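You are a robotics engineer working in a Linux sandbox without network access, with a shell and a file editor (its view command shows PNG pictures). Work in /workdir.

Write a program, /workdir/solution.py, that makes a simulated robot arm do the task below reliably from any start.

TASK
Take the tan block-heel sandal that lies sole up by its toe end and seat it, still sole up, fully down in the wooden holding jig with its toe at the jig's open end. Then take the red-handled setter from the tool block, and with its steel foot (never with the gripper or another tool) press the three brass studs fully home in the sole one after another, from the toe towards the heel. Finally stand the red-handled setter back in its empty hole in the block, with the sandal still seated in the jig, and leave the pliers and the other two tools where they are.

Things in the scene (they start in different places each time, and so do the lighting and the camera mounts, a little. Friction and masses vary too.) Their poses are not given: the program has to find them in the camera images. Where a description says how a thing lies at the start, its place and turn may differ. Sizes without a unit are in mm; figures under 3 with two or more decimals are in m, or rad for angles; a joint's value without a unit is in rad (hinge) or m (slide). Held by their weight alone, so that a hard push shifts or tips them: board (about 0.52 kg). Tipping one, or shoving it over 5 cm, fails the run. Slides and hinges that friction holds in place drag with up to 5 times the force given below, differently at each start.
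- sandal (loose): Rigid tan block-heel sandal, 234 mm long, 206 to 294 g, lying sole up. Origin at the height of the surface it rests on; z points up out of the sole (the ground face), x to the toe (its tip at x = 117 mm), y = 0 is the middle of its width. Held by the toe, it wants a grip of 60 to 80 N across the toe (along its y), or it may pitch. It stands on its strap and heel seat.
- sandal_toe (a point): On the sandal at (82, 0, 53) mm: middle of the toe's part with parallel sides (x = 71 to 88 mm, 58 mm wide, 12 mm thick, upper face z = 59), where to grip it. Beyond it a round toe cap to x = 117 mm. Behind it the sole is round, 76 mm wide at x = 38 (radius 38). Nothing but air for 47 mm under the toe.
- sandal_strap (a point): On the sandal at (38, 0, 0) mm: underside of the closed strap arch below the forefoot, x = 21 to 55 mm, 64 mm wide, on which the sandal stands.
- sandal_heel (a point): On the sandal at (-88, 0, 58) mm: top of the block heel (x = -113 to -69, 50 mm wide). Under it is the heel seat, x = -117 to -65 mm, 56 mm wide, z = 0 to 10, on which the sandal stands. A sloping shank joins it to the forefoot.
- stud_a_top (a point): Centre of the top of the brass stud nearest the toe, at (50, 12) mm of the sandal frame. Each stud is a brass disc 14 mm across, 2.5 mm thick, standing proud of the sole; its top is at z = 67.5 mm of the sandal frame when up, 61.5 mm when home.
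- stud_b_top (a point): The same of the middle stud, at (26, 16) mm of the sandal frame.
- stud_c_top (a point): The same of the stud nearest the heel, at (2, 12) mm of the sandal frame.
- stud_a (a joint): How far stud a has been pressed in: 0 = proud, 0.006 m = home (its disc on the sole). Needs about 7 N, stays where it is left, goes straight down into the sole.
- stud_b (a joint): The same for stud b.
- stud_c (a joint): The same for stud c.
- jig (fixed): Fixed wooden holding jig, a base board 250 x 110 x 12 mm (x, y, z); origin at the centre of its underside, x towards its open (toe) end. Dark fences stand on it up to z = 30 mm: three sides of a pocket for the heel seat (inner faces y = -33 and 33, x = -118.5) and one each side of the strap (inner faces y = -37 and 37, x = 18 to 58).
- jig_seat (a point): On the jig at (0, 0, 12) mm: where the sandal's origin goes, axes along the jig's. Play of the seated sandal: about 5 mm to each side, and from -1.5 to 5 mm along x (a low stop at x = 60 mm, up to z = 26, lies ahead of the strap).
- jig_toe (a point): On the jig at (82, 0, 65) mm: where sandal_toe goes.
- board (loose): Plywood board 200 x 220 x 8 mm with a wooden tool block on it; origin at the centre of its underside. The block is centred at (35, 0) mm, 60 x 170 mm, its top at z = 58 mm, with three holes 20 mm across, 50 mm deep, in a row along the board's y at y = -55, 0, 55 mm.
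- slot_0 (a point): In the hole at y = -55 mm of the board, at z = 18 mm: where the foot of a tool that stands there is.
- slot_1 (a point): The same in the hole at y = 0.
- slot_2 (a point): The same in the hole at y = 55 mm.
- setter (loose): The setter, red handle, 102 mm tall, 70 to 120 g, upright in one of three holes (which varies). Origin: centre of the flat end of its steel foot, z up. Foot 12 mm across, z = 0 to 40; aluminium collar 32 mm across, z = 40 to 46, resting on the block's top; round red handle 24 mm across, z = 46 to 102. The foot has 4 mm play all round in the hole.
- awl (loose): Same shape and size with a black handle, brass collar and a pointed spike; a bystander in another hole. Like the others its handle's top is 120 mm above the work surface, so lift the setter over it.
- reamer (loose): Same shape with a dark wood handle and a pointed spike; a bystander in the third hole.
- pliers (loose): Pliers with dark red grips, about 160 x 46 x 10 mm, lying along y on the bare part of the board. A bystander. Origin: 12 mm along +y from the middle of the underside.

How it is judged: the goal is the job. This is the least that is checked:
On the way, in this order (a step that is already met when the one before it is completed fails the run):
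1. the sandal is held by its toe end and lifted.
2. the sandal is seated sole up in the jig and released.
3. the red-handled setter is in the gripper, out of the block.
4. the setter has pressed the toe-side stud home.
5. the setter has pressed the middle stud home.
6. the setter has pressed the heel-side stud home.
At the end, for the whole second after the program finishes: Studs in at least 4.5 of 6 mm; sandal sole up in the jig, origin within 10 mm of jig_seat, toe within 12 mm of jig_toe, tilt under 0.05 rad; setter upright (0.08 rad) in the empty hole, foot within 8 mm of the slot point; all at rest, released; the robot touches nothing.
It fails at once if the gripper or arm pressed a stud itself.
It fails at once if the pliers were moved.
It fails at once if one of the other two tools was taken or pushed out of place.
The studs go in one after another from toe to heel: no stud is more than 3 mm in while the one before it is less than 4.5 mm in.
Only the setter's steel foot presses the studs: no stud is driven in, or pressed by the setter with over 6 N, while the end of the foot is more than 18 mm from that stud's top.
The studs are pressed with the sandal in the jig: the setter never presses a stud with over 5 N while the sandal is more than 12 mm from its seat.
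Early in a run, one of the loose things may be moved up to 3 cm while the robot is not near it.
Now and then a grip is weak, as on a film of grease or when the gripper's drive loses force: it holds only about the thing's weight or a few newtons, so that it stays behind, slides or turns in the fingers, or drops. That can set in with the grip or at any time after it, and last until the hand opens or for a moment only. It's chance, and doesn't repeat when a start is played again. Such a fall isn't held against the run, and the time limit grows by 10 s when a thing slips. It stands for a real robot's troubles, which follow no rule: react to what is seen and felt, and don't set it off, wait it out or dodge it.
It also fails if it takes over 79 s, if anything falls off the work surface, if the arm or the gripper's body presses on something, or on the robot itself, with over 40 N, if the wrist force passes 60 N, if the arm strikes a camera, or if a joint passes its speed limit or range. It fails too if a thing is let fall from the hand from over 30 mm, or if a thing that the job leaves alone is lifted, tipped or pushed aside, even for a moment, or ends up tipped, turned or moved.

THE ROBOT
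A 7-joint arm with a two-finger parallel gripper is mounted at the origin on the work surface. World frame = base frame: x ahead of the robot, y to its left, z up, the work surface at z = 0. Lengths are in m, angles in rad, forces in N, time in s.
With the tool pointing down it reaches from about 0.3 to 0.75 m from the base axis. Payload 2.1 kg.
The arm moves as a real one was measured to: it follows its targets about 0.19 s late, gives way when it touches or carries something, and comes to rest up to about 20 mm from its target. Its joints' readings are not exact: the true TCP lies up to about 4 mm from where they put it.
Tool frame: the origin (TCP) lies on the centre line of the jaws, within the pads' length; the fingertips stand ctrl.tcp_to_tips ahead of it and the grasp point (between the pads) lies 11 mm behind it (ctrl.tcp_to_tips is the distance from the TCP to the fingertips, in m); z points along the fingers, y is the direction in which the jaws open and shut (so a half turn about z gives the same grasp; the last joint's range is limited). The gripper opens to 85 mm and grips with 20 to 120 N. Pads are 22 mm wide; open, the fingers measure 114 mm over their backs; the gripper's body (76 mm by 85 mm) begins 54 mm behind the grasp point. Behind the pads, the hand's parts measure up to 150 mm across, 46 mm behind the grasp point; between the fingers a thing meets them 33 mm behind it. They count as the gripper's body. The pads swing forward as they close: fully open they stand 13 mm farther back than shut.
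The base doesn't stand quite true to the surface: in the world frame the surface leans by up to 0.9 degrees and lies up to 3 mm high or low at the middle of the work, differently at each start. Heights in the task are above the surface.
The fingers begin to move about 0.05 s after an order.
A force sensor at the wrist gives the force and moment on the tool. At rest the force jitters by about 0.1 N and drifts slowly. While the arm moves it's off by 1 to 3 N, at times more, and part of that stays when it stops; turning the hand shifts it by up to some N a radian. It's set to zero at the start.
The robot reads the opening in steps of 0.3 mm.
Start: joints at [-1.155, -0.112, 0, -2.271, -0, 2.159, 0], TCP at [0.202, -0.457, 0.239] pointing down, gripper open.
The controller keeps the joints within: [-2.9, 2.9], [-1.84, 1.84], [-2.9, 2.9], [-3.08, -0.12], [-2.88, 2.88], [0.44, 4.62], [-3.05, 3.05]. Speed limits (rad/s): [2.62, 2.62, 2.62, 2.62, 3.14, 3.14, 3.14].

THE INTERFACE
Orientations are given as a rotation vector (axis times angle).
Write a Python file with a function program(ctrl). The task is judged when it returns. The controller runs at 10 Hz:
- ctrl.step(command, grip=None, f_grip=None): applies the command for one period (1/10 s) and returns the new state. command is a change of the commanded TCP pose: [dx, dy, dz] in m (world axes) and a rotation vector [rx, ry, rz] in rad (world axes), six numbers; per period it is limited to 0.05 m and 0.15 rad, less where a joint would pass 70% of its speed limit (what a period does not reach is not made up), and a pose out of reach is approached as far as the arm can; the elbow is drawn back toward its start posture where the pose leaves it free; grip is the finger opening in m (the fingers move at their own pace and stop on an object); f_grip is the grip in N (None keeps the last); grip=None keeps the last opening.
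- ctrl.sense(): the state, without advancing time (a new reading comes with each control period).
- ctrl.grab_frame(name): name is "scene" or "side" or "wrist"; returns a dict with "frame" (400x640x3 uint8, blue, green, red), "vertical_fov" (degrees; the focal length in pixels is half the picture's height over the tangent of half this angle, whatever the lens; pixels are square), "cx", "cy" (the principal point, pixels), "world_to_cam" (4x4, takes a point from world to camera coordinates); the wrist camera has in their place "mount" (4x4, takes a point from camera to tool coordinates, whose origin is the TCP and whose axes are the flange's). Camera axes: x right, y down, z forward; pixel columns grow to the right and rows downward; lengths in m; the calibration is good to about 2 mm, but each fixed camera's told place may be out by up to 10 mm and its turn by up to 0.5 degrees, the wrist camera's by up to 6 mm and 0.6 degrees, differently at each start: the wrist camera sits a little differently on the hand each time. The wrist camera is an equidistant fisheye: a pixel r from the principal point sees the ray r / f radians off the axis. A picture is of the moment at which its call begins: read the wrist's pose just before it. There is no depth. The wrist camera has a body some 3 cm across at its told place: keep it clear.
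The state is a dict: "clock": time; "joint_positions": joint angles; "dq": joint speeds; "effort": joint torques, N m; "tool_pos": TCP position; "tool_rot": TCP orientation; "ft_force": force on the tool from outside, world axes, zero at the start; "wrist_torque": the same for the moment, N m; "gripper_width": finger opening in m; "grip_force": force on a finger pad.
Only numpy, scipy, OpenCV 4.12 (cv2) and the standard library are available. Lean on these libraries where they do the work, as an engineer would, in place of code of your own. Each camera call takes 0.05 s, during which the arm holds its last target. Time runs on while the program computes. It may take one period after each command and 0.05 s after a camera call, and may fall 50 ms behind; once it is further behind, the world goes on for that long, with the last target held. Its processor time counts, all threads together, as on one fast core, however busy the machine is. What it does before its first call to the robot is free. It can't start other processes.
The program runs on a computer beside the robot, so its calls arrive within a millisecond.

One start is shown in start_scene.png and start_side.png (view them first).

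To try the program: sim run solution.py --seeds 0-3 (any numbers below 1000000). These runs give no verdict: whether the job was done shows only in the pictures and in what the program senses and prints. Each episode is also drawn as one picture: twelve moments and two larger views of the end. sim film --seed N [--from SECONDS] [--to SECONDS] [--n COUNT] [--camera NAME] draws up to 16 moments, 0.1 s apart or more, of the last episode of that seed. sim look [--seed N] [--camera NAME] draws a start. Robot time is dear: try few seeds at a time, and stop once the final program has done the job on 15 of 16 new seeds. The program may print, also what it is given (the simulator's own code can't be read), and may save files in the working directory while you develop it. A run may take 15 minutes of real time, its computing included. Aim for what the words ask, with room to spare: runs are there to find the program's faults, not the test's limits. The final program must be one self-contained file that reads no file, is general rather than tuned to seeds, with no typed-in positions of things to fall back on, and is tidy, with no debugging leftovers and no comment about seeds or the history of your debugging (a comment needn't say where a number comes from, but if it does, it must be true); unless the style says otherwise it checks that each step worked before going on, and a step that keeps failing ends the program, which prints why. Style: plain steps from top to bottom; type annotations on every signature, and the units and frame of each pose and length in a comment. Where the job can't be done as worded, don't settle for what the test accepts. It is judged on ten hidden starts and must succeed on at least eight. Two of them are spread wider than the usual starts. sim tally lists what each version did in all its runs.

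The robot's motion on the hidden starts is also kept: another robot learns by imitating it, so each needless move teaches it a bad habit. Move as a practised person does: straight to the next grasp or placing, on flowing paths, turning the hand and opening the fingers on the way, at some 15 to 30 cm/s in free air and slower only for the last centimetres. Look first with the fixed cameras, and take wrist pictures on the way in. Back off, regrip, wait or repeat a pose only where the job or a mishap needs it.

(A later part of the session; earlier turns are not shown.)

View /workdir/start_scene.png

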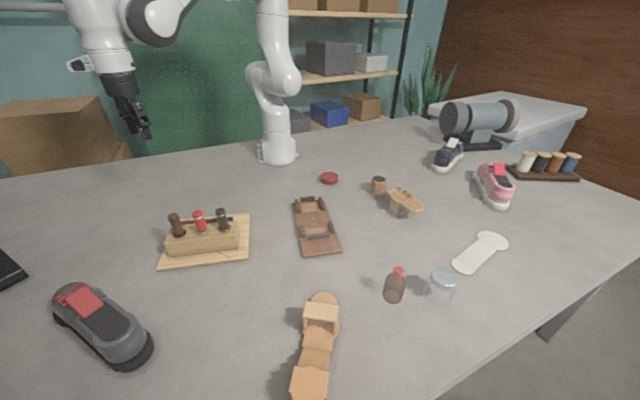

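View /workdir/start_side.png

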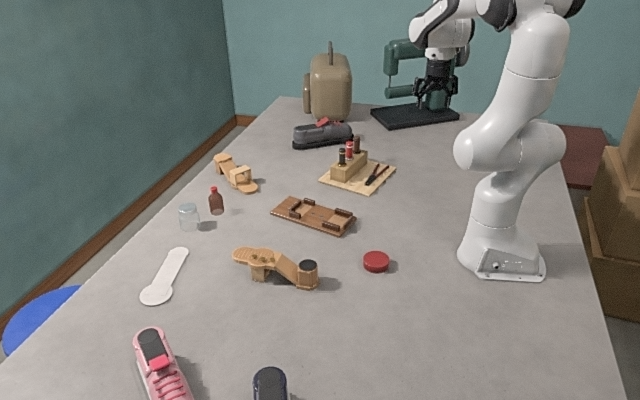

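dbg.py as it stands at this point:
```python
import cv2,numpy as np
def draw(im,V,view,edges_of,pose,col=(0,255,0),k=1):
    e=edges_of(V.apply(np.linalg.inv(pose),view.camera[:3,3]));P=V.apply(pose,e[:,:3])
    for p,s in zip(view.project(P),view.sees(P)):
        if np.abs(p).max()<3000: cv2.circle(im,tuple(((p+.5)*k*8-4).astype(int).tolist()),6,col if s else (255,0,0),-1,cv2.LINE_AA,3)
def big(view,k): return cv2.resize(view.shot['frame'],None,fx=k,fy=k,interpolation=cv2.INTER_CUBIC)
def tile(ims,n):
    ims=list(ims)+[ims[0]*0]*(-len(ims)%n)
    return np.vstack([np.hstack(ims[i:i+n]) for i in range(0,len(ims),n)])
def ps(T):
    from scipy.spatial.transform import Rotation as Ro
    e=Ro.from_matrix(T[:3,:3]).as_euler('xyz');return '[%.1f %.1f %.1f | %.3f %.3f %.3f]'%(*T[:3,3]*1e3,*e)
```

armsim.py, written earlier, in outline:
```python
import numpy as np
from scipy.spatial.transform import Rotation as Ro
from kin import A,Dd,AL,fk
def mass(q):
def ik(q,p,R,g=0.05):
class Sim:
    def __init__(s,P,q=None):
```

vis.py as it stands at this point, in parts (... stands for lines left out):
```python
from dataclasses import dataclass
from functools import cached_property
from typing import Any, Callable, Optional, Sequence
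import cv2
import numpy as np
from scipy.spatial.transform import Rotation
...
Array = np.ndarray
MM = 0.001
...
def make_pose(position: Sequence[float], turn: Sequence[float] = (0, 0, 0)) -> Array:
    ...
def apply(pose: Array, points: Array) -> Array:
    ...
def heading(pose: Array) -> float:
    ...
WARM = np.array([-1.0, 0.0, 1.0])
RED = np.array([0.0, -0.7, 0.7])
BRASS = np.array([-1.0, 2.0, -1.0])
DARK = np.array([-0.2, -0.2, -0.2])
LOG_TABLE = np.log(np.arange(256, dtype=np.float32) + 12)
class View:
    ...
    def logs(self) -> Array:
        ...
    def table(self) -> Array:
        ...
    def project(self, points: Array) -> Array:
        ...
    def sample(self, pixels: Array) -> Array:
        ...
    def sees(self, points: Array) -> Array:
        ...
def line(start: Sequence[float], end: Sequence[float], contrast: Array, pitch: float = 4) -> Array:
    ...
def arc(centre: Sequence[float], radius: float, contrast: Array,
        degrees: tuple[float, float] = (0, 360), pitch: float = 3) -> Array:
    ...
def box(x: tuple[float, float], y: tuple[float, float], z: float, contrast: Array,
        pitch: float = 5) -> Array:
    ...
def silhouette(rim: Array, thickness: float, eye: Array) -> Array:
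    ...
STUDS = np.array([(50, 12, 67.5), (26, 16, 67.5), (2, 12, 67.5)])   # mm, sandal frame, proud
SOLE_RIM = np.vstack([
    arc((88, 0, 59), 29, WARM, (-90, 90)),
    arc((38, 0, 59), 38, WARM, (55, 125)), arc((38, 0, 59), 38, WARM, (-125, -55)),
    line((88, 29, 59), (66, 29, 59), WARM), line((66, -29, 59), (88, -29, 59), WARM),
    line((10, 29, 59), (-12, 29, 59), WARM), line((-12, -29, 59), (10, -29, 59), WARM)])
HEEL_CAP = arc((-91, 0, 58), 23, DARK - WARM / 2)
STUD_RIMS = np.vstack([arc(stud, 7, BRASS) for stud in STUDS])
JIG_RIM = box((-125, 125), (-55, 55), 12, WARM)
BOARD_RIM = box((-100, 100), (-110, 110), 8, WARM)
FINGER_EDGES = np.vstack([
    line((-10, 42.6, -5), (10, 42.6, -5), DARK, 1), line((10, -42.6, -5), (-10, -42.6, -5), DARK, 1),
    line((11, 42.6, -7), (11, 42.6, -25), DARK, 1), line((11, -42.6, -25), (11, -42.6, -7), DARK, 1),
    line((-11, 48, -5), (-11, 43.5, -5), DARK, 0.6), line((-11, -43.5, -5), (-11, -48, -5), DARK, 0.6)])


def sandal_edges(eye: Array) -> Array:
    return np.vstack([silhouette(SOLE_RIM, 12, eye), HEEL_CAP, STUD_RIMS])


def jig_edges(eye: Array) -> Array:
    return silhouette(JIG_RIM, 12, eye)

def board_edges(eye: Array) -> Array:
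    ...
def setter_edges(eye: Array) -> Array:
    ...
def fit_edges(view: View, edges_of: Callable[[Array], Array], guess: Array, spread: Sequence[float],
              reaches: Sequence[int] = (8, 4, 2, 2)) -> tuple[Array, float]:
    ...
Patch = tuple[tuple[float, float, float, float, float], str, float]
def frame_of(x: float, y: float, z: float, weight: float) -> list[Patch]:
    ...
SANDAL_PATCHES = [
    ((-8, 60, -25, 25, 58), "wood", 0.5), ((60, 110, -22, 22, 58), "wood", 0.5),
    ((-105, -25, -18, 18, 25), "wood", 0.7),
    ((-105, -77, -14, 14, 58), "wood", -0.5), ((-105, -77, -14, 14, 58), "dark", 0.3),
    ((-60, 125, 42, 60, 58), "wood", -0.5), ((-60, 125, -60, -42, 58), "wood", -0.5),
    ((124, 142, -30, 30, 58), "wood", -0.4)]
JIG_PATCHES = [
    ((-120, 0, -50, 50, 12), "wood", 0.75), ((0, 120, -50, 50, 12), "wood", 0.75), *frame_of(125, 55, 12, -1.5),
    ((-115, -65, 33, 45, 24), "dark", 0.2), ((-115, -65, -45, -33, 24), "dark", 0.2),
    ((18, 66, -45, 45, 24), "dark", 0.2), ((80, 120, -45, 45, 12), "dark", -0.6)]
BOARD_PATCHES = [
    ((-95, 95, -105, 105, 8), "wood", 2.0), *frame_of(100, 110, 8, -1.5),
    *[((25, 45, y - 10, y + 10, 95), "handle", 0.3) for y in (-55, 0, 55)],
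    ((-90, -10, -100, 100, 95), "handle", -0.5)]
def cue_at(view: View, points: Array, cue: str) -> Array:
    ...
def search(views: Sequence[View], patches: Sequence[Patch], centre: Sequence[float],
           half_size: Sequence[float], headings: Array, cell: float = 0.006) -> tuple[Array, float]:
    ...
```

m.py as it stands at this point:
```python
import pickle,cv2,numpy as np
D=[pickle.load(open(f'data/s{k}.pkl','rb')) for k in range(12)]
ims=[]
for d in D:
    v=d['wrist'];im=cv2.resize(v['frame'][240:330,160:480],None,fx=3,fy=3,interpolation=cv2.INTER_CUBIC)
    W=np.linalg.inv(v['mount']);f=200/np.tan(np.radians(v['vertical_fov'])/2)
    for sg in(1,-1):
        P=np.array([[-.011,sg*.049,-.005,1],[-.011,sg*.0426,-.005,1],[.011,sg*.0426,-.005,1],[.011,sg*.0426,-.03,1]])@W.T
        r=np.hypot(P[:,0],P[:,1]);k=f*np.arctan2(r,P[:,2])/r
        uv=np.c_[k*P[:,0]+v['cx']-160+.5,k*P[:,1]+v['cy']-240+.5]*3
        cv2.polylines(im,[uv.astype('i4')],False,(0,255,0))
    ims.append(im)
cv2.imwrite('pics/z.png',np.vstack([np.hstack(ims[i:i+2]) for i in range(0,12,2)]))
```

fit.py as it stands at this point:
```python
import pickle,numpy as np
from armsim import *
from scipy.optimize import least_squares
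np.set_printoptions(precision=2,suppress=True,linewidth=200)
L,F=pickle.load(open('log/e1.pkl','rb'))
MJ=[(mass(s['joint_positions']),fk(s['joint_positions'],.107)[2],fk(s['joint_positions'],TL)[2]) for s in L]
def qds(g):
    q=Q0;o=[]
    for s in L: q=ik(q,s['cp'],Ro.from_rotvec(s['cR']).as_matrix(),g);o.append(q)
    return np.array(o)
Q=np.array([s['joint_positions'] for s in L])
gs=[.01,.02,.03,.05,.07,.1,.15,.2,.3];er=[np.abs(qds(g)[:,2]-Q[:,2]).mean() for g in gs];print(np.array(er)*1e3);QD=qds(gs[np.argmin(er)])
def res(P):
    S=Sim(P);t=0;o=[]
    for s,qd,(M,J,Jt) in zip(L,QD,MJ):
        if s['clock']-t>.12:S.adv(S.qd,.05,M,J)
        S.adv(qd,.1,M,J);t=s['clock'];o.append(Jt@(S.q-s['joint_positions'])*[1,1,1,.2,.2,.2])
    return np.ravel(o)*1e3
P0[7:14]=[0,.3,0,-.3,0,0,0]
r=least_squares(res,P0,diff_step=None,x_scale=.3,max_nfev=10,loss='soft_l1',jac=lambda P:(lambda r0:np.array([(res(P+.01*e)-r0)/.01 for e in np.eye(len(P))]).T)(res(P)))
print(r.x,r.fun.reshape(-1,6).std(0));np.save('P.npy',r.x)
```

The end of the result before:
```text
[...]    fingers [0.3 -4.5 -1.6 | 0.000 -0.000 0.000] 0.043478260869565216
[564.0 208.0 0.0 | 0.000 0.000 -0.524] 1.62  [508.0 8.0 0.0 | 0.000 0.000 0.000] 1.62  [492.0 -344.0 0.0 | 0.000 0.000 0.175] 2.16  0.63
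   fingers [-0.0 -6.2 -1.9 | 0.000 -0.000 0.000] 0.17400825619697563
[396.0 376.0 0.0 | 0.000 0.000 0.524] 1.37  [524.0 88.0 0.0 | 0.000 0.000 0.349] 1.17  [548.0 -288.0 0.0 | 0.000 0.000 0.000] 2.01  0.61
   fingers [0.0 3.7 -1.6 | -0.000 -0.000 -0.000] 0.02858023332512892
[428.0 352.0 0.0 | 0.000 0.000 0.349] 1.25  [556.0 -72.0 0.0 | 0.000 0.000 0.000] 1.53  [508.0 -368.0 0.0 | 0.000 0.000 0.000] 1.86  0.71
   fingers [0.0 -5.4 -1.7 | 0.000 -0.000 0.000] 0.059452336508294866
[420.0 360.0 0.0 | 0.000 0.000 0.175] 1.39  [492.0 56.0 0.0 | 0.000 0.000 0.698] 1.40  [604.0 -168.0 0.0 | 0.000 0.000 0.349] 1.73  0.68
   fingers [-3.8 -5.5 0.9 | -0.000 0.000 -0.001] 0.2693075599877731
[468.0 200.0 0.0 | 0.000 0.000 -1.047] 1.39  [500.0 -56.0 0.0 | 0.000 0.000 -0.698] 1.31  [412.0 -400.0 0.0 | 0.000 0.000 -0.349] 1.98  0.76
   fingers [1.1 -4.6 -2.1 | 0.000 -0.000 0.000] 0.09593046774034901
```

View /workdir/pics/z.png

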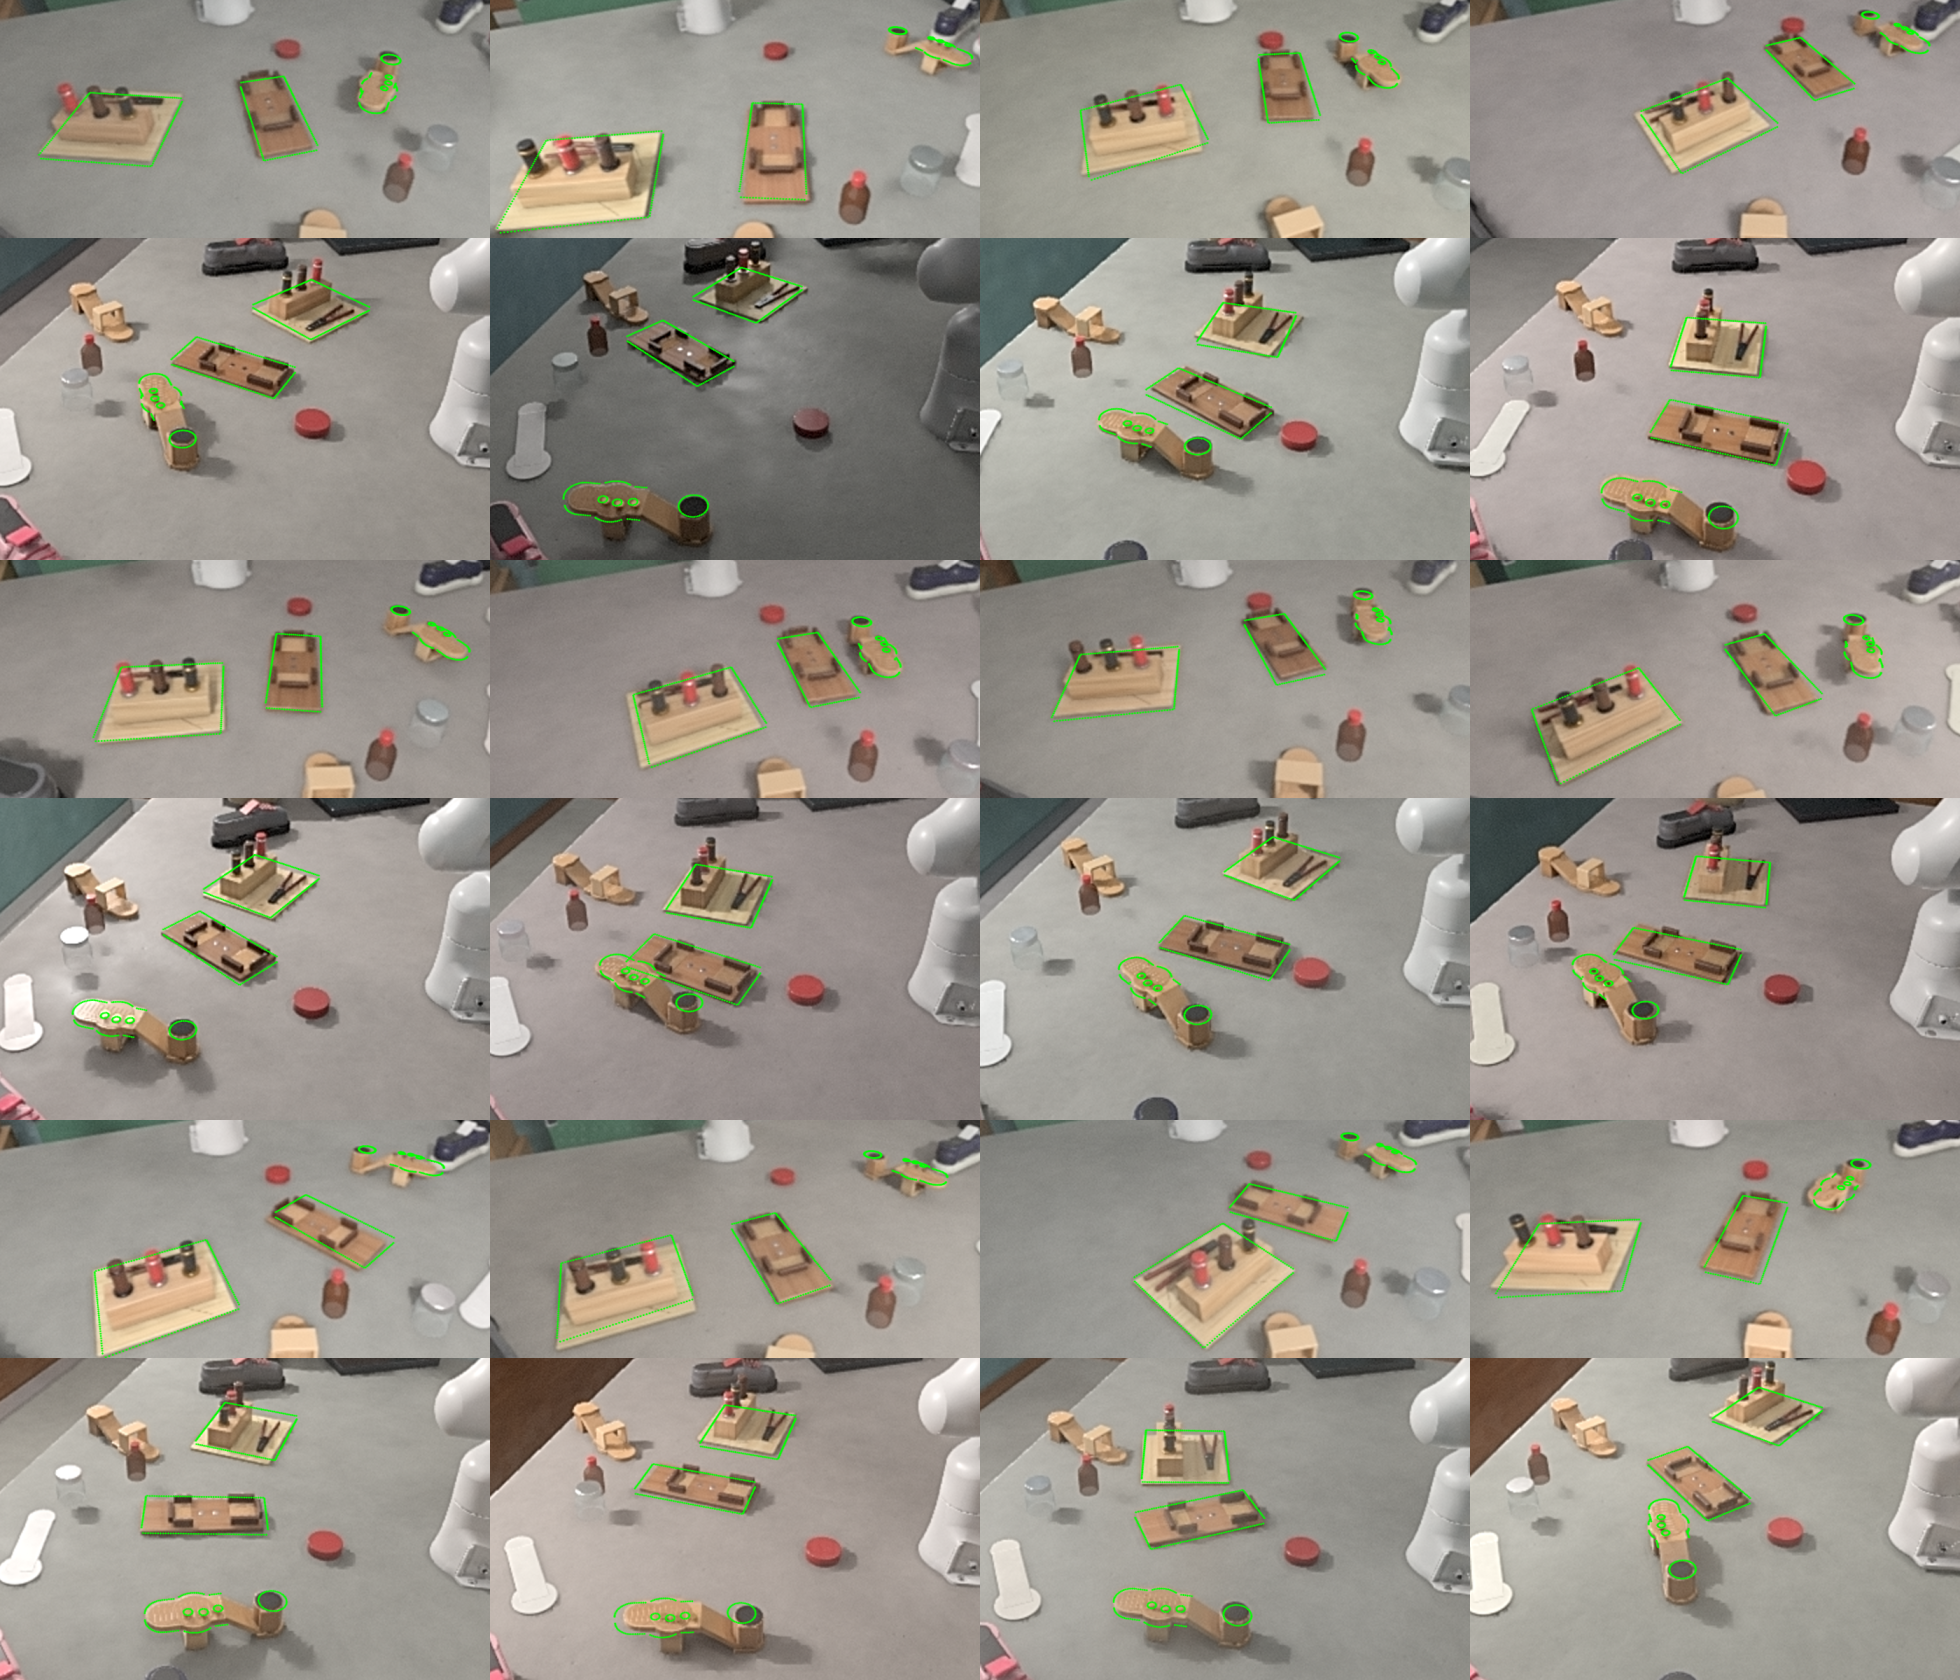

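```bash
cd /workdir; python3 - <<'E'
s=open('vis.py').read()
a=s.index('FINGER_EDGES');b=s.index('def sandal_edges')
s=s[:a]+'''FINGER_EDGES = np.vstack([
    line((10, 42.6, -5), (-8, 42.6, -5), DARK, 1), line((-8, -42.6, -5), (10, -42.6, -5), DARK, 1),
    line((11, 42.6, -22), (11, 42.6, -7), DARK, 1), line((11, -42.6, -7), (11, -42.6, -22), DARK, 1),
    line((-11, 43.5, -5), (-11, 48, -5), 2 * DARK, 0.5), line((-11, -48, -5), (-11, -43.5, -5), 2 * DARK, 0.5)])


'''+s[b:]
open('vis.py','w').write(s)
E
cat > t2.py <<'E'
import pickle,time,vis as V
from vis import *
from dbg import *
D=[pickle.load(open(f'data/s{k}.pkl','rb')) for k in range(12)]
ims=[];M=[]
for d in D:
    w=View(d['wrist'],d['wrist']['mount'],np.eye(4),.2)
    w.sees=lambda p:np.ones(len(p),bool)
    p,s=fit_edges(w,lambda e:FINGER_EDGES,np.eye(4),[.004]*3+[.002,.002,.006],(16,12,8,4,2,2));print('   fingers',ps(p),s);M.append(p)
    im=big(w,4);draw(im,V,w,lambda e:FINGER_EDGES,p,k=4);ims.append(im[960:1320,700:1800])
print(np.mean([m[:3,3] for m in M],0)*1e3)
cv2.imwrite('pics/w.png',tile(ims[:8],2))
L,F=pickle.load(open('log/e1.pkl','rb'));ims=[]
G={'s':(make_pose((.54,.192,0),(0,0,-.87)),SANDAL_PATCHES,sandal_edges),'j':(make_pose((.492,-.056,0),(0,0,-.17)),JIG_PATCHES,jig_edges),'b':(make_pose((.388,-.376,0),(0,0,-.52)),BOARD_PATCHES,board_edges)}
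for i,n in [(0,'b'),(1,'b'),(2,'b'),(2,'j'),(3,'j'),(4,'j'),(5,'j'),(3,'s'),(5,'s'),(6,'s'),(7,'s'),(9,'s')]:
    s,f=F[i];T=make_pose(s['tool_pos'],s['tool_rot']);v=View(f,T@np.linalg.inv(M[0])@f['mount'],T,s['gripper_width'])
    g,pt,ed=G[n];t=time.process_time();p0,sc=search([v],pt,g[:3,3],(.045,.045),heading(g)+np.linspace(-.3,.3,9));t1=time.process_time()
    p,sh=fit_edges(v,ed,p0,[.01,.01,.005,.01,.01,.1],(12,6,3,2));print(i,n,ps(p0),'%.2f'%sc,ps(p),'%.2f t %.3f %.3f'%(sh,t1-t,time.process_time()-t1))
    im=big(v,2);draw(im,V,v,ed,p,k=2)
    if n=='b':
        q0=p@make_pose((.035,-.055,.018));q,sh=fit_edges(v,setter_edges,q0,[.003,.003,.001,.005,.005,.001],(6,3,2));print('    setter',ps(np.linalg.inv(q0)@q),sh);draw(im,V,v,setter_edges,q,k=2)
    if i in(1,2,4,6,7) and (i,n)!=(2,'j') or (i,n)==(3,'s'):ims.append(im[:650,300:1200])
cv2.imwrite('pics/z.png',tile(ims,2))
E
OMP_NUM_THREADS=1 python3 t2.py
```

View /workdir/pics/z.png

View /workdir/pics/w.png

```text
   fingers [3.7 -3.4 -3.3 | -0.000 0.000 -0.001] 0.5714285714285714
   fingers [3.5 2.3 -1.5 | -0.000 -0.000 -0.001] 0.5952380952380952
   fingers [0.3 -1.8 -3.8 | -0.000 0.000 -0.001] 0.6190476190476191
   fingers [5.0 -2.5 -0.6 | -0.000 -0.000 -0.000] 0.75
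   fingers [-3.4 -3.2 1.6 | 0.000 0.000 0.001] 0.6190476190476191
   fingers [-0.3 -1.7 3.4 | -0.000 0.000 -0.001] 0.6190476190476191
   fingers [0.8 -0.0 -2.6 | -0.000 0.000 -0.001] 0.5952380952380952
   fingers [1.0 -3.4 -5.2 | -0.000 0.000 -0.001] 0.6190476190476191
   fingers [1.2 -3.9 -2.0 | 0.000 0.000 -0.000] 0.6071428571428571
   fingers [2.2 0.4 -2.5 | 0.000 0.000 0.001] 0.7261904761904762
   fingers [3.8 2.0 0.8 | -0.000 0.000 -0.000] 0.6666666666666666
   fingers [4.9 -3.5 0.4 | -0.000 0.000 -0.001] 0.7023809523809523
[ 1.8847978  -1.56740798 -1.26787115]
0 b [388.0 -382.0 0.0 | 0.000 0.000 -0.520] 2.13 [389.6 -377.1 6.5 | -0.001 0.002 -0.528] 0.67 t 0.027 0.013
    setter [0.3 0.2 -0.0 | -0.000 0.000 -0.000] 0.49498021362363837
1 b [388.0 -382.0 0.0 | 0.000 0.000 -0.520] 2.14 [390.3 -376.9 2.0 | -0.002 0.002 -0.526] 0.62 t 0.020 0.013
    setter [-0.1 -0.6 -0.0 | 0.000 0.000 0.000] 0.4820643467496532
2 b [388.0 -382.0 0.0 | 0.000 0.000 -0.520] 2.24 [387.9 -379.4 2.7 | -0.001 -0.001 -0.528] 0.64 t 0.019 0.016
    setter [1.0 0.1 -0.0 | 0.000 -0.000 -0.000] 0.4438791300899297
2 j [492.0 -86.0 0.0 | 0.000 0.000 -0.170] 1.90 [498.3 -69.9 -8.8 | -0.005 0.004 -0.189] 0.68 t 0.037 0.017
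3 j [498.0 -74.0 0.0 | 0.000 0.000 -0.170] 1.94 [500.5 -73.7 -3.5 | -0.000 -0.001 -0.193] 0.93 t 0.038 0.016
4 j [498.0 -68.0 0.0 | 0.000 0.000 -0.170] 1.57 [499.9 -70.1 -3.1 | -0.001 -0.000 -0.189] 0.98 t 0.038 0.016
5 j [504.0 -62.0 0.0 | 0.000 0.000 -0.095] 1.48 [497.9 -73.6 1.4 | -0.000 -0.000 -0.193] 0.82 t 0.039 0.016
3 s [552.0 150.0 0.0 | 0.000 0.000 -0.870] 1.81 [557.2 158.4 -6.1 | -0.002 -0.003 -0.857] 0.75 t 0.037 0.017
5 s [558.0 156.0 0.0 | 0.000 0.000 -0.870] 1.73 [555.0 157.6 -4.3 | 0.000 -0.001 -0.866] 0.72 t 0.038 0.020
6 s [558.0 156.0 0.0 | 0.000 0.000 -0.870] 1.73 [554.4 159.2 -2.7 | -0.000 -0.003 -0.867] 0.72 t 0.037 0.017
7 s [552.0 162.0 0.0 | 0.000 0.000 -0.870] 1.70 [553.9 160.5 -1.6 | -0.001 -0.001 -0.867] 0.73 t 0.036 0.015
9 s [558.0 156.0 0.0 | 0.000 0.000 -0.870] 1.73 [554.4 159.7 -2.7 | -0.000 -0.003 -0.865] 0.70 t 0.036 0.016
```

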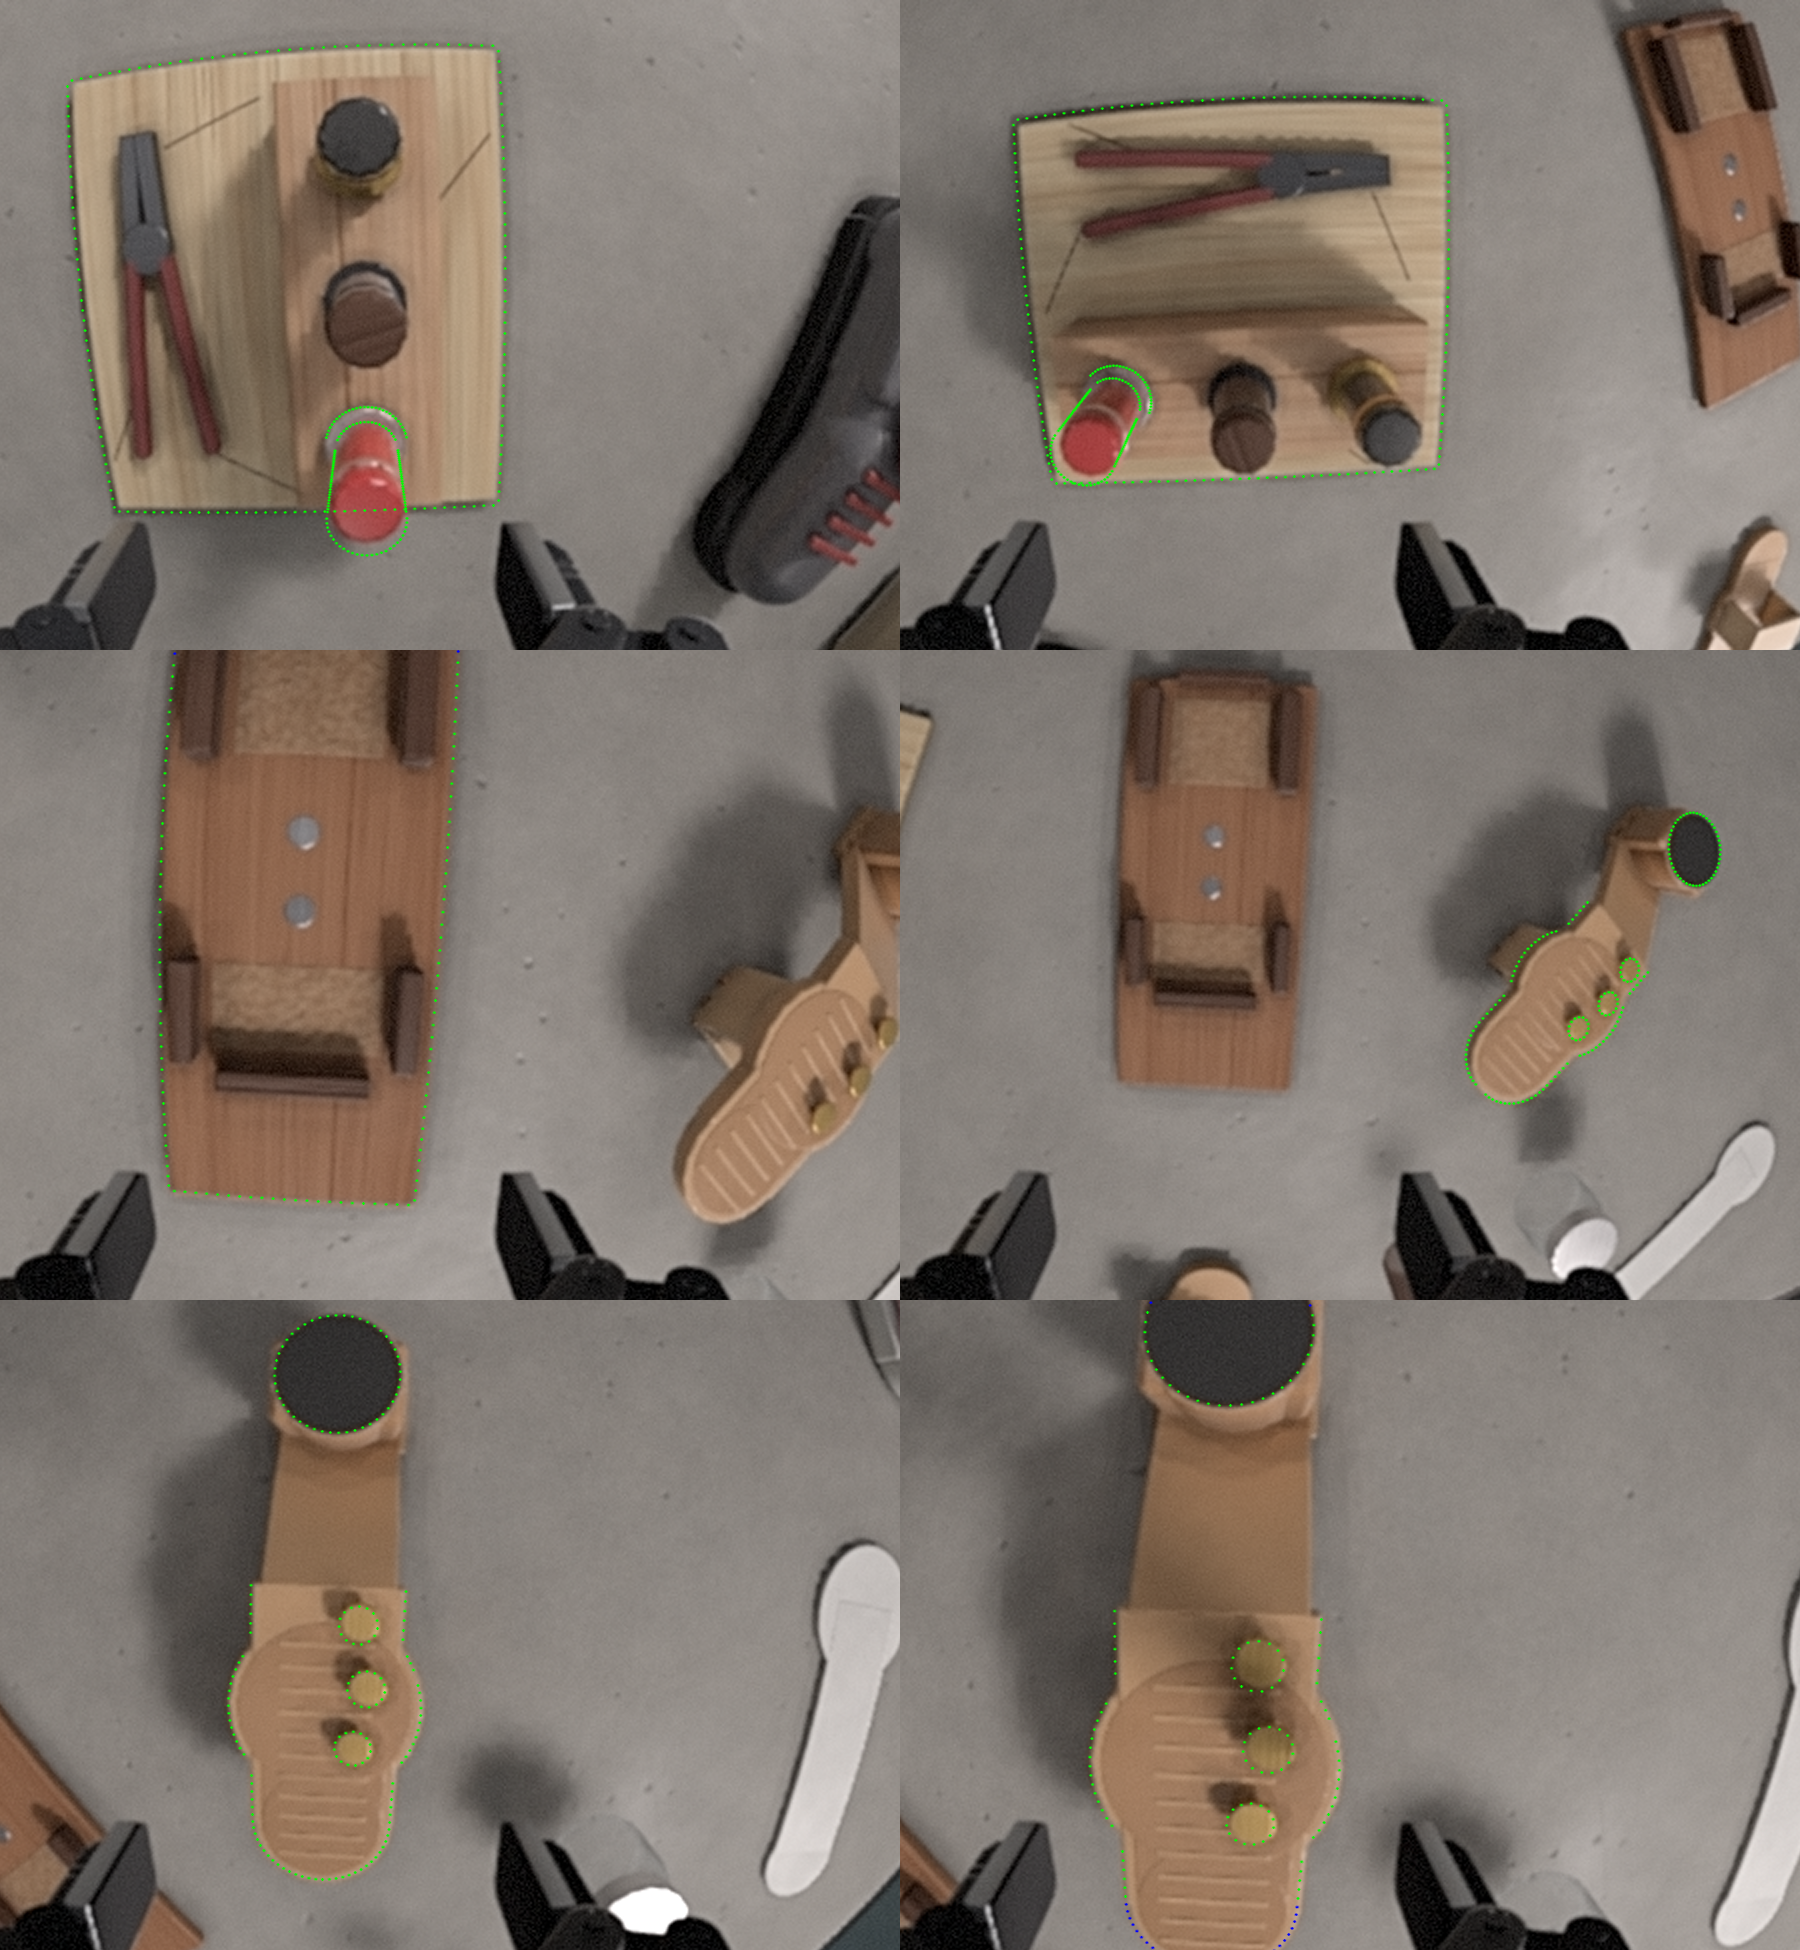

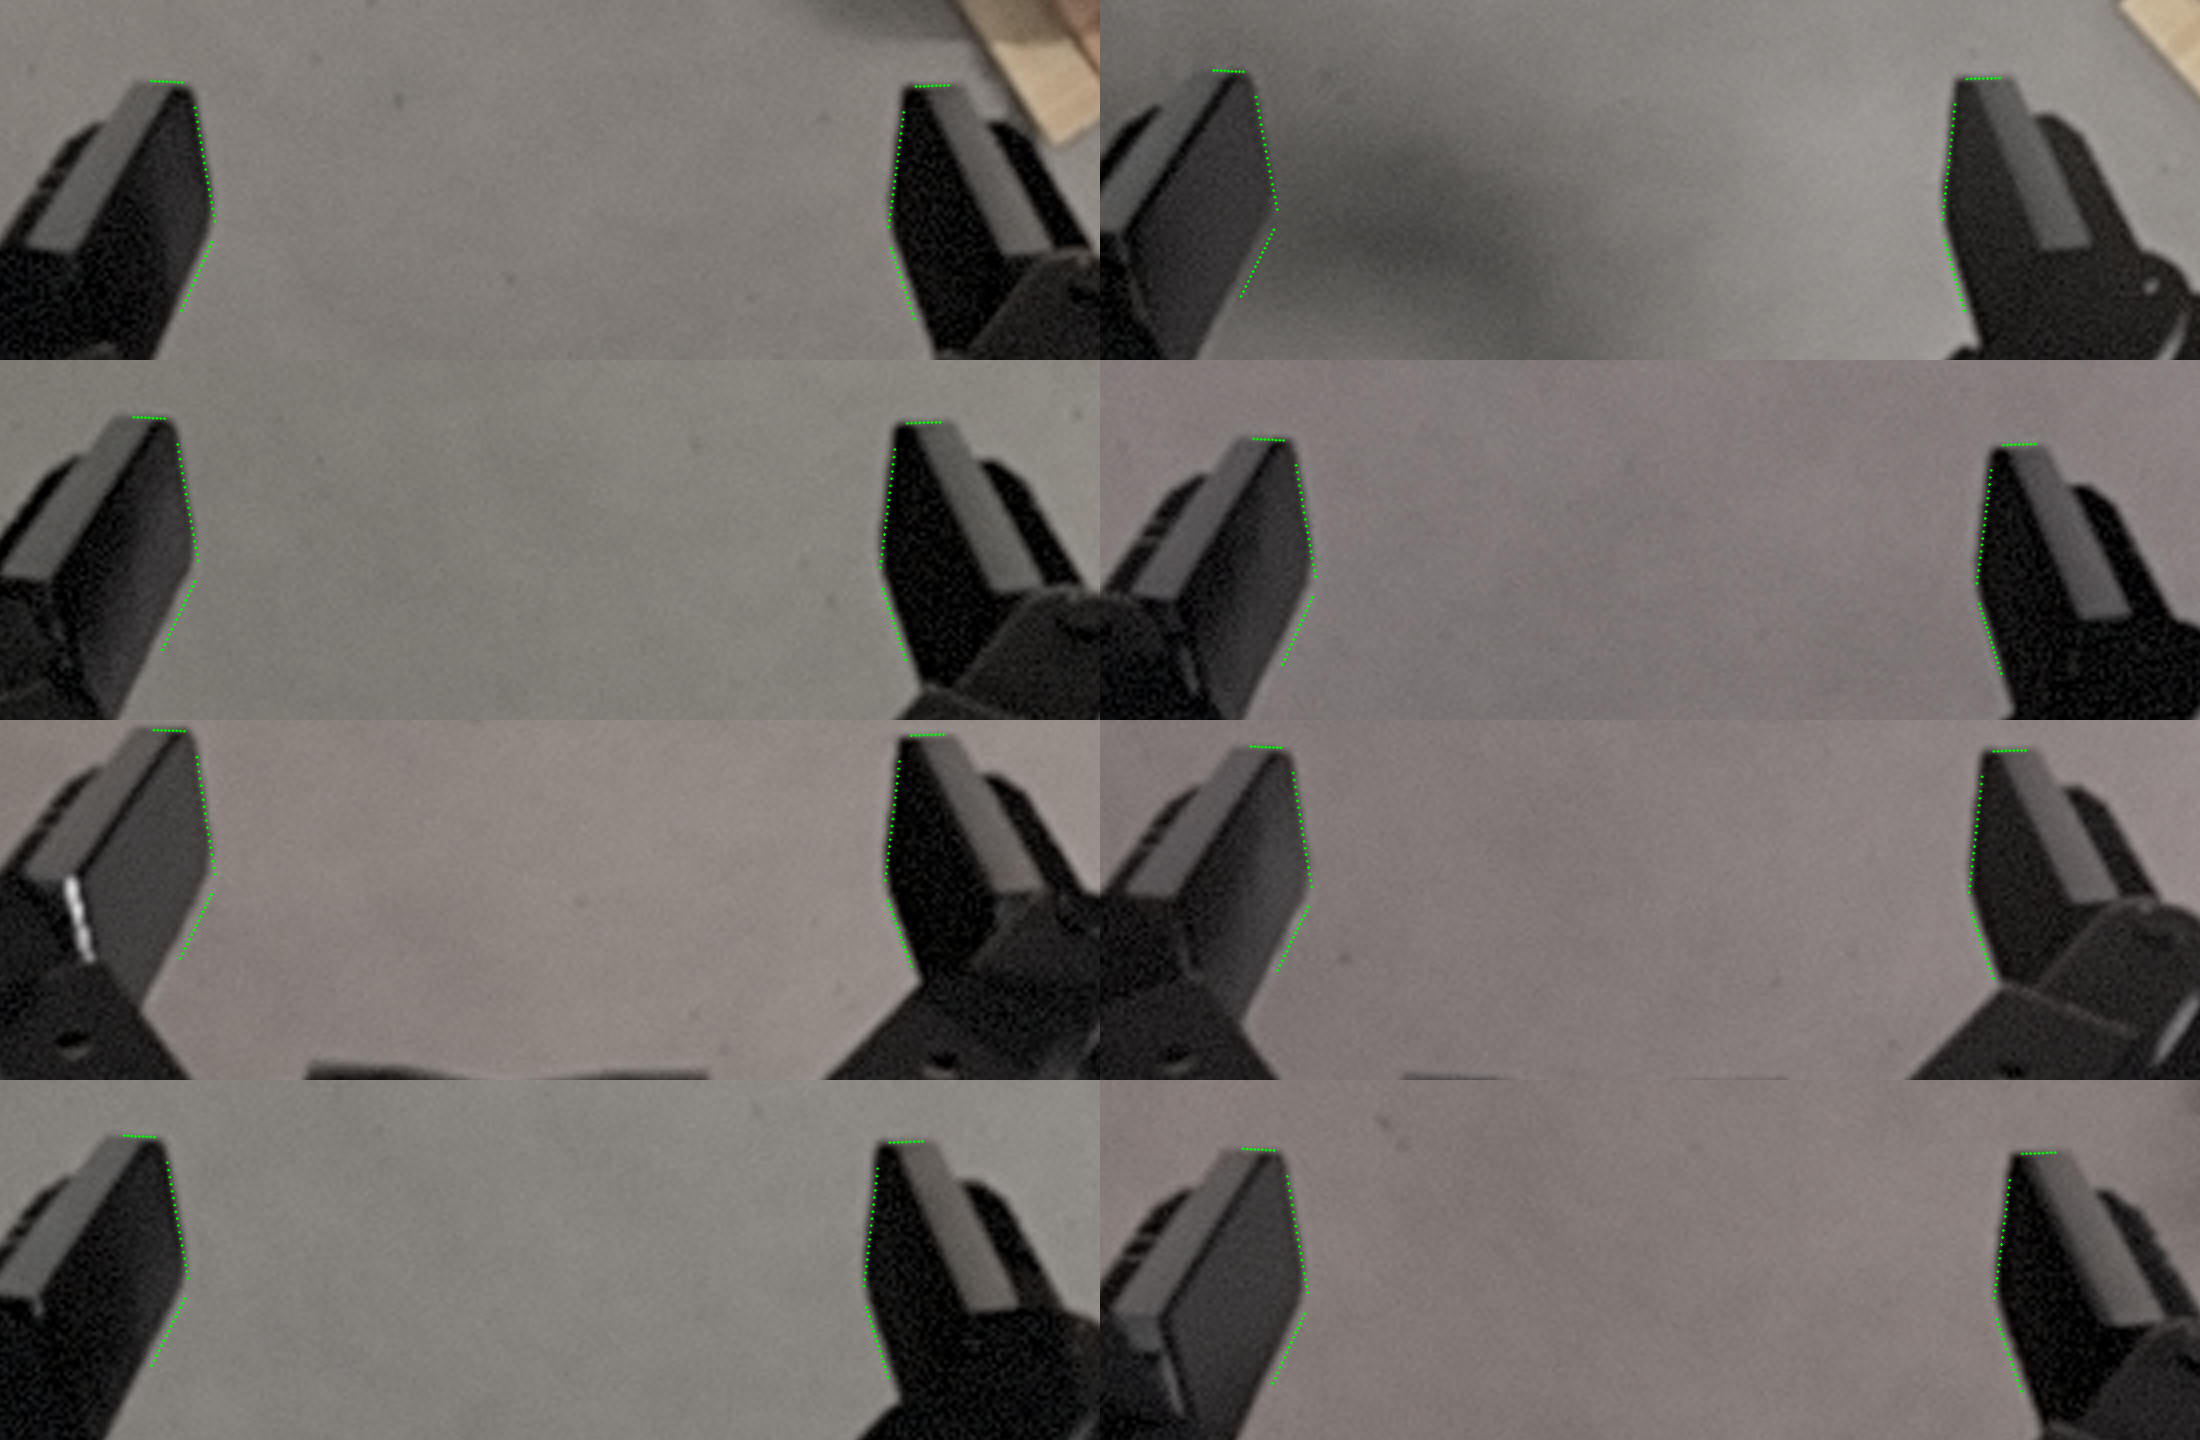

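```bash
cd /workdir; cat > tune.py <<'E'
import numpy as np,sys
from armsim import *
from multiprocessing import Pool
np.set_printoptions(precision=1,suppress=True,linewidth=200)
P=np.load('P.npy')
def Rm(v): return (Ro.from_rotvec([v[3],v[4],0])*Ro.from_euler('z',v[5])*Ro.from_euler('x',np.pi))
def S(u): u=np.clip(u,0,1);return u**3*(10-15*u+6*u*u)
def S3(u): u=np.clip(u,0,1);return u*u*(3-2*u)
v0=np.array([.202,-.457,.239,0,0,-1.155])
st=[(0,3.2,[.39,.7,0,0,0,1.2]),(2.3,1.7,[0,0,-.19,0,0,0]),(3,.6,[.004,-.003,0,0,0,.03]),
(5,.8,[0,0,.055,0,0,0]),(5.3,1.8,[.0,-.3,0,0,0,-.4]),(6.8,1.2,[0,0,-.045,0,0,0]),
(9,.9,[0,0,.13,0,0,0]),(9.3,1.8,[-.1,-.25,0,0,0,-1.3]),(10.7,1.2,[0,0,-.1,0,0,0]),
(13,1,[0,0,.13,0,0,0]),(13.6,1.8,[.08,.25,0,0,0,0]),(14.9,1.2,[0,0,-.06,0,0,0]),
(17,.4,[0,0,.012,0,0,0]),(17.2,.6,[-.024,.004,0,0,0,0]),(17.6,.5,[0,0,-.012,0,0,0])]
ends=[3.6,4,7.4,8,11.4,11.9,15.6,16.1,18.1]
def run(a):
    kp,ki,lead,acc,ff,kpr,kir=a
    ref=lambda t:v0+sum(S3((t-a)/d)*np.array(x) for a,d,x in st)
    s=Sim(P);trim=np.zeros(6);E=[];fr=np.zeros(7)
    for i in range(190):
        t=i*.1;p,R,J=fk(s.q,TL);r=ref(t);e=np.r_[r[:3]-p,(Rm(r)*Ro.from_matrix(R).inv()).as_rotvec()];E.append(e)
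        trim+=np.array([ki]*3+[kir]*3)*e
        c=ref(t+lead)+acc*(ref(t+.2)-2*ref(t+.1)+ref(t))+trim+np.array([kp]*3+[kpr]*3)*e
        if ff:
            Jf=fk(s.q,.107)[2];K=.73*Jf.T@np.diag([400.]*3+[15]*3)@Jf+.72*np.diag([40,30,50,25,35,25,10.])
            w=np.linalg.pinv(J)@(ref(t+.2)-ref(t+.1)+.5*e);c+=ff*J@np.linalg.solve(K,P[:7]*np.tanh(w/.001))
        s.adv(ik(s.qd,c[:3],Rm(c).as_matrix(),.07))
    E=np.array(E)*1e3;idx=[round(x*10) for x in ends];w=np.concatenate([E[i-1:i+3] for i in idx])
    return a,np.sqrt((w**2).mean(0)),np.abs(w).max(0),np.abs(E).max(0)
A=[(kp,ki,lead,acc,ff,kp,ki) for ff in(0,.8) for kp,ki in((0,.2),(.5,.3),(.8,.45),(1.2,.5)) for lead,acc in((.2,0),(.2,1),(.24,1))]
for r in Pool(4).map(run,A):print(*r)
E
time OMP_NUM_THREADS=1 python3 tune.py
```

```text
(0, 0.2, 0.2, 0, 0, 0, 0.2) [ 5.8  4.9  6.9  4.4  8.4 25.6] [12.7 10.6 12.7 11.3 23.8 70.5] [23.4 21.4 23.8 37.4 36.7 71.1]
(0, 0.2, 0.2, 1, 0, 0, 0.2) [ 5.7  5.8  5.9  4.6  7.6 27.8] [12.7 12.  12.6 12.5 24.  70.5] [23.9 19.6 22.8 37.2 35.6 72.6]
(0, 0.2, 0.24, 1, 0, 0, 0.2) [ 5.1  3.4  4.1  5.   6.4 20.2] [11.   8.3  7.6 11.6 17.8 47.2] [23.3 13.  16.6 36.7 31.1 52.3]
(0.5, 0.3, 0.2, 0, 0, 0.5, 0.3) [ 4.3  2.9  4.6  3.1  3.9 14.6] [ 9.8  6.8  8.9  7.1 14.3 46.2] [14.5 16.2 21.2 28.3 23.5 51.5]
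(0.5, 0.3, 0.2, 1, 0, 0.5, 0.3) [ 4.1  3.6  4.1  2.9  4.5 16.3] [ 9.3  8.   8.8  7.1 15.9 48. ] [15.  14.2 18.  28.5 24.  50.4]
(0.5, 0.3, 0.24, 1, 0, 0.5, 0.3) [ 3.4  2.3  2.6  2.8  4.7 12.9] [ 7.5  5.9  7.4  6.7 15.4 33.8] [14.7  9.9 13.5 28.3 23.9 34.2]
(0.8, 0.45, 0.2, 0, 0, 0.8, 0.45) [4.  1.7 3.  2.9 3.8 9.8] [ 9.8  4.7  7.4  6.7 12.5 33.6] [10.5 13.8 19.8 24.3 18.5 37.8]
(0.8, 0.45, 0.2, 1, 0, 0.8, 0.45) [ 3.8  2.6  2.7  2.7  3.  11.1] [ 8.7  6.6  6.8  7.4  8.1 36.9] [11.1 12.  15.9 24.6 18.8 36.9]
(0.8, 0.45, 0.24, 1, 0, 0.8, 0.45) [3.1 1.8 2.1 2.6 2.8 9.1] [ 7.3  5.6  4.8  7.2  9.4 28.4] [11.3  8.5 11.2 24.8 18.1 28.4]
(1.2, 0.5, 0.2, 0, 0, 1.2, 0.5) [3.3 1.7 3.6 2.4 3.9 8.5] [ 8.7  4.4 10.3  4.6 12.4 32.4] [12.  12.8 16.  24.5 17.  43.6]
(1.2, 0.5, 0.2, 1, 0, 1.2, 0.5) [ 3.3  1.9  3.2  2.2  3.3 10.1] [ 8.5  4.5  9.2  4.2  8.8 35.1] [11.8 11.  13.1 24.7 16.4 36.4]
(1.2, 0.5, 0.24, 1, 0, 1.2, 0.5) [3.  1.4 2.7 2.1 2.6 8.9] [ 7.4  3.2  7.   3.9  6.3 28. ] [11.4  8.   8.7 24.6 16.9 28. ]
(0, 0.2, 0.2, 0, 0.8, 0, 0.2) [ 3.2  3.2  4.6  1.6  4.6 18.1] [ 9.   8.   8.3  4.6 14.4 51.6] [15.8 15.6 21.3 30.9 25.8 65.1]
(0, 0.2, 0.2, 1, 0.8, 0, 0.2) [ 3.3  4.1  3.8  2.1  4.2 19.4] [ 9.5  7.9  7.7  5.6 14.5 47. ] [16.3 13.8 16.9 30.9 25.2 64.8]
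(0, 0.2, 0.24, 1, 0.8, 0, 0.2) [ 2.9  2.3  2.1  2.5  3.1 14.1] [ 7.5  6.4  4.4  6.5 10.4 34.6] [15.5  7.1 10.5 30.  21.1 42.2]
(0.5, 0.3, 0.2, 0, 0.8, 0.5, 0.3) [2.7 1.8 2.8 1.6 2.5 9.8] [ 6.4  5.2  5.1  5.8  5.  29.5] [10.5 11.6 19.2 20.1 18.  40.6]
(0.5, 0.3, 0.2, 1, 0.8, 0.5, 0.3) [ 2.7  2.6  2.5  1.8  2.4 11.1] [ 7.   6.2  6.   6.2  4.6 29.8] [11.2  9.6 15.2 20.4 16.9 41.5]
(0.5, 0.3, 0.24, 1, 0.8, 0.5, 0.3) [2.  1.8 1.3 1.4 1.9 8.8] [ 4.9  4.9  3.1  3.5  3.2 24.9] [10.7  5.1  9.1 20.  14.5 27.8]
(0.8, 0.45, 0.2, 0, 0.8, 0.8, 0.45) [2.5 1.3 2.2 1.7 1.7 6.6] [ 6.7  3.1  5.6  4.4  3.5 18.7] [ 8.5 10.  18.2 16.5 18.1 34.9]
(0.8, 0.45, 0.2, 1, 0.8, 0.8, 0.45) [2.4 1.6 1.8 1.7 1.9 7.8] [ 5.8  4.3  4.1  5.4  3.6 21.9] [ 8.   9.  13.2 16.6 17.3 33.1]
(0.8, 0.45, 0.24, 1, 0.8, 0.8, 0.45) [1.9 1.3 1.  1.2 1.5 6.4] [ 4.5  4.1  2.7  3.3  3.1 19.6] [ 8.   6.   8.8 16.5 15.7 23. ]
(1.2, 0.5, 0.2, 0, 0.8, 1.2, 0.5) [1.7 1.5 2.3 1.7 1.9 6.7] [ 5.   3.2  6.4  5.1  4.6 22.6] [ 8.7 10.4 15.7 16.2 18.6 32.9]
(1.2, 0.5, 0.2, 1, 0.8, 1.2, 0.5) [1.7 1.5 1.9 1.6 2.  7.5] [ 5.4  4.9  5.   4.2  4.6 23.6] [ 8.4  8.2 12.6 16.3 18.  29. ]
(1.2, 0.5, 0.24, 1, 0.8, 1.2, 0.5) [1.3 1.1 1.4 1.2 1.6 6.3] [ 4.2  3.5  3.5  2.9  3.8 18.5] [ 8.   6.   8.1 16.5 14.4 19.7]

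real	0m12.082s
user	0m42.002s
sys	0m0.281s
```

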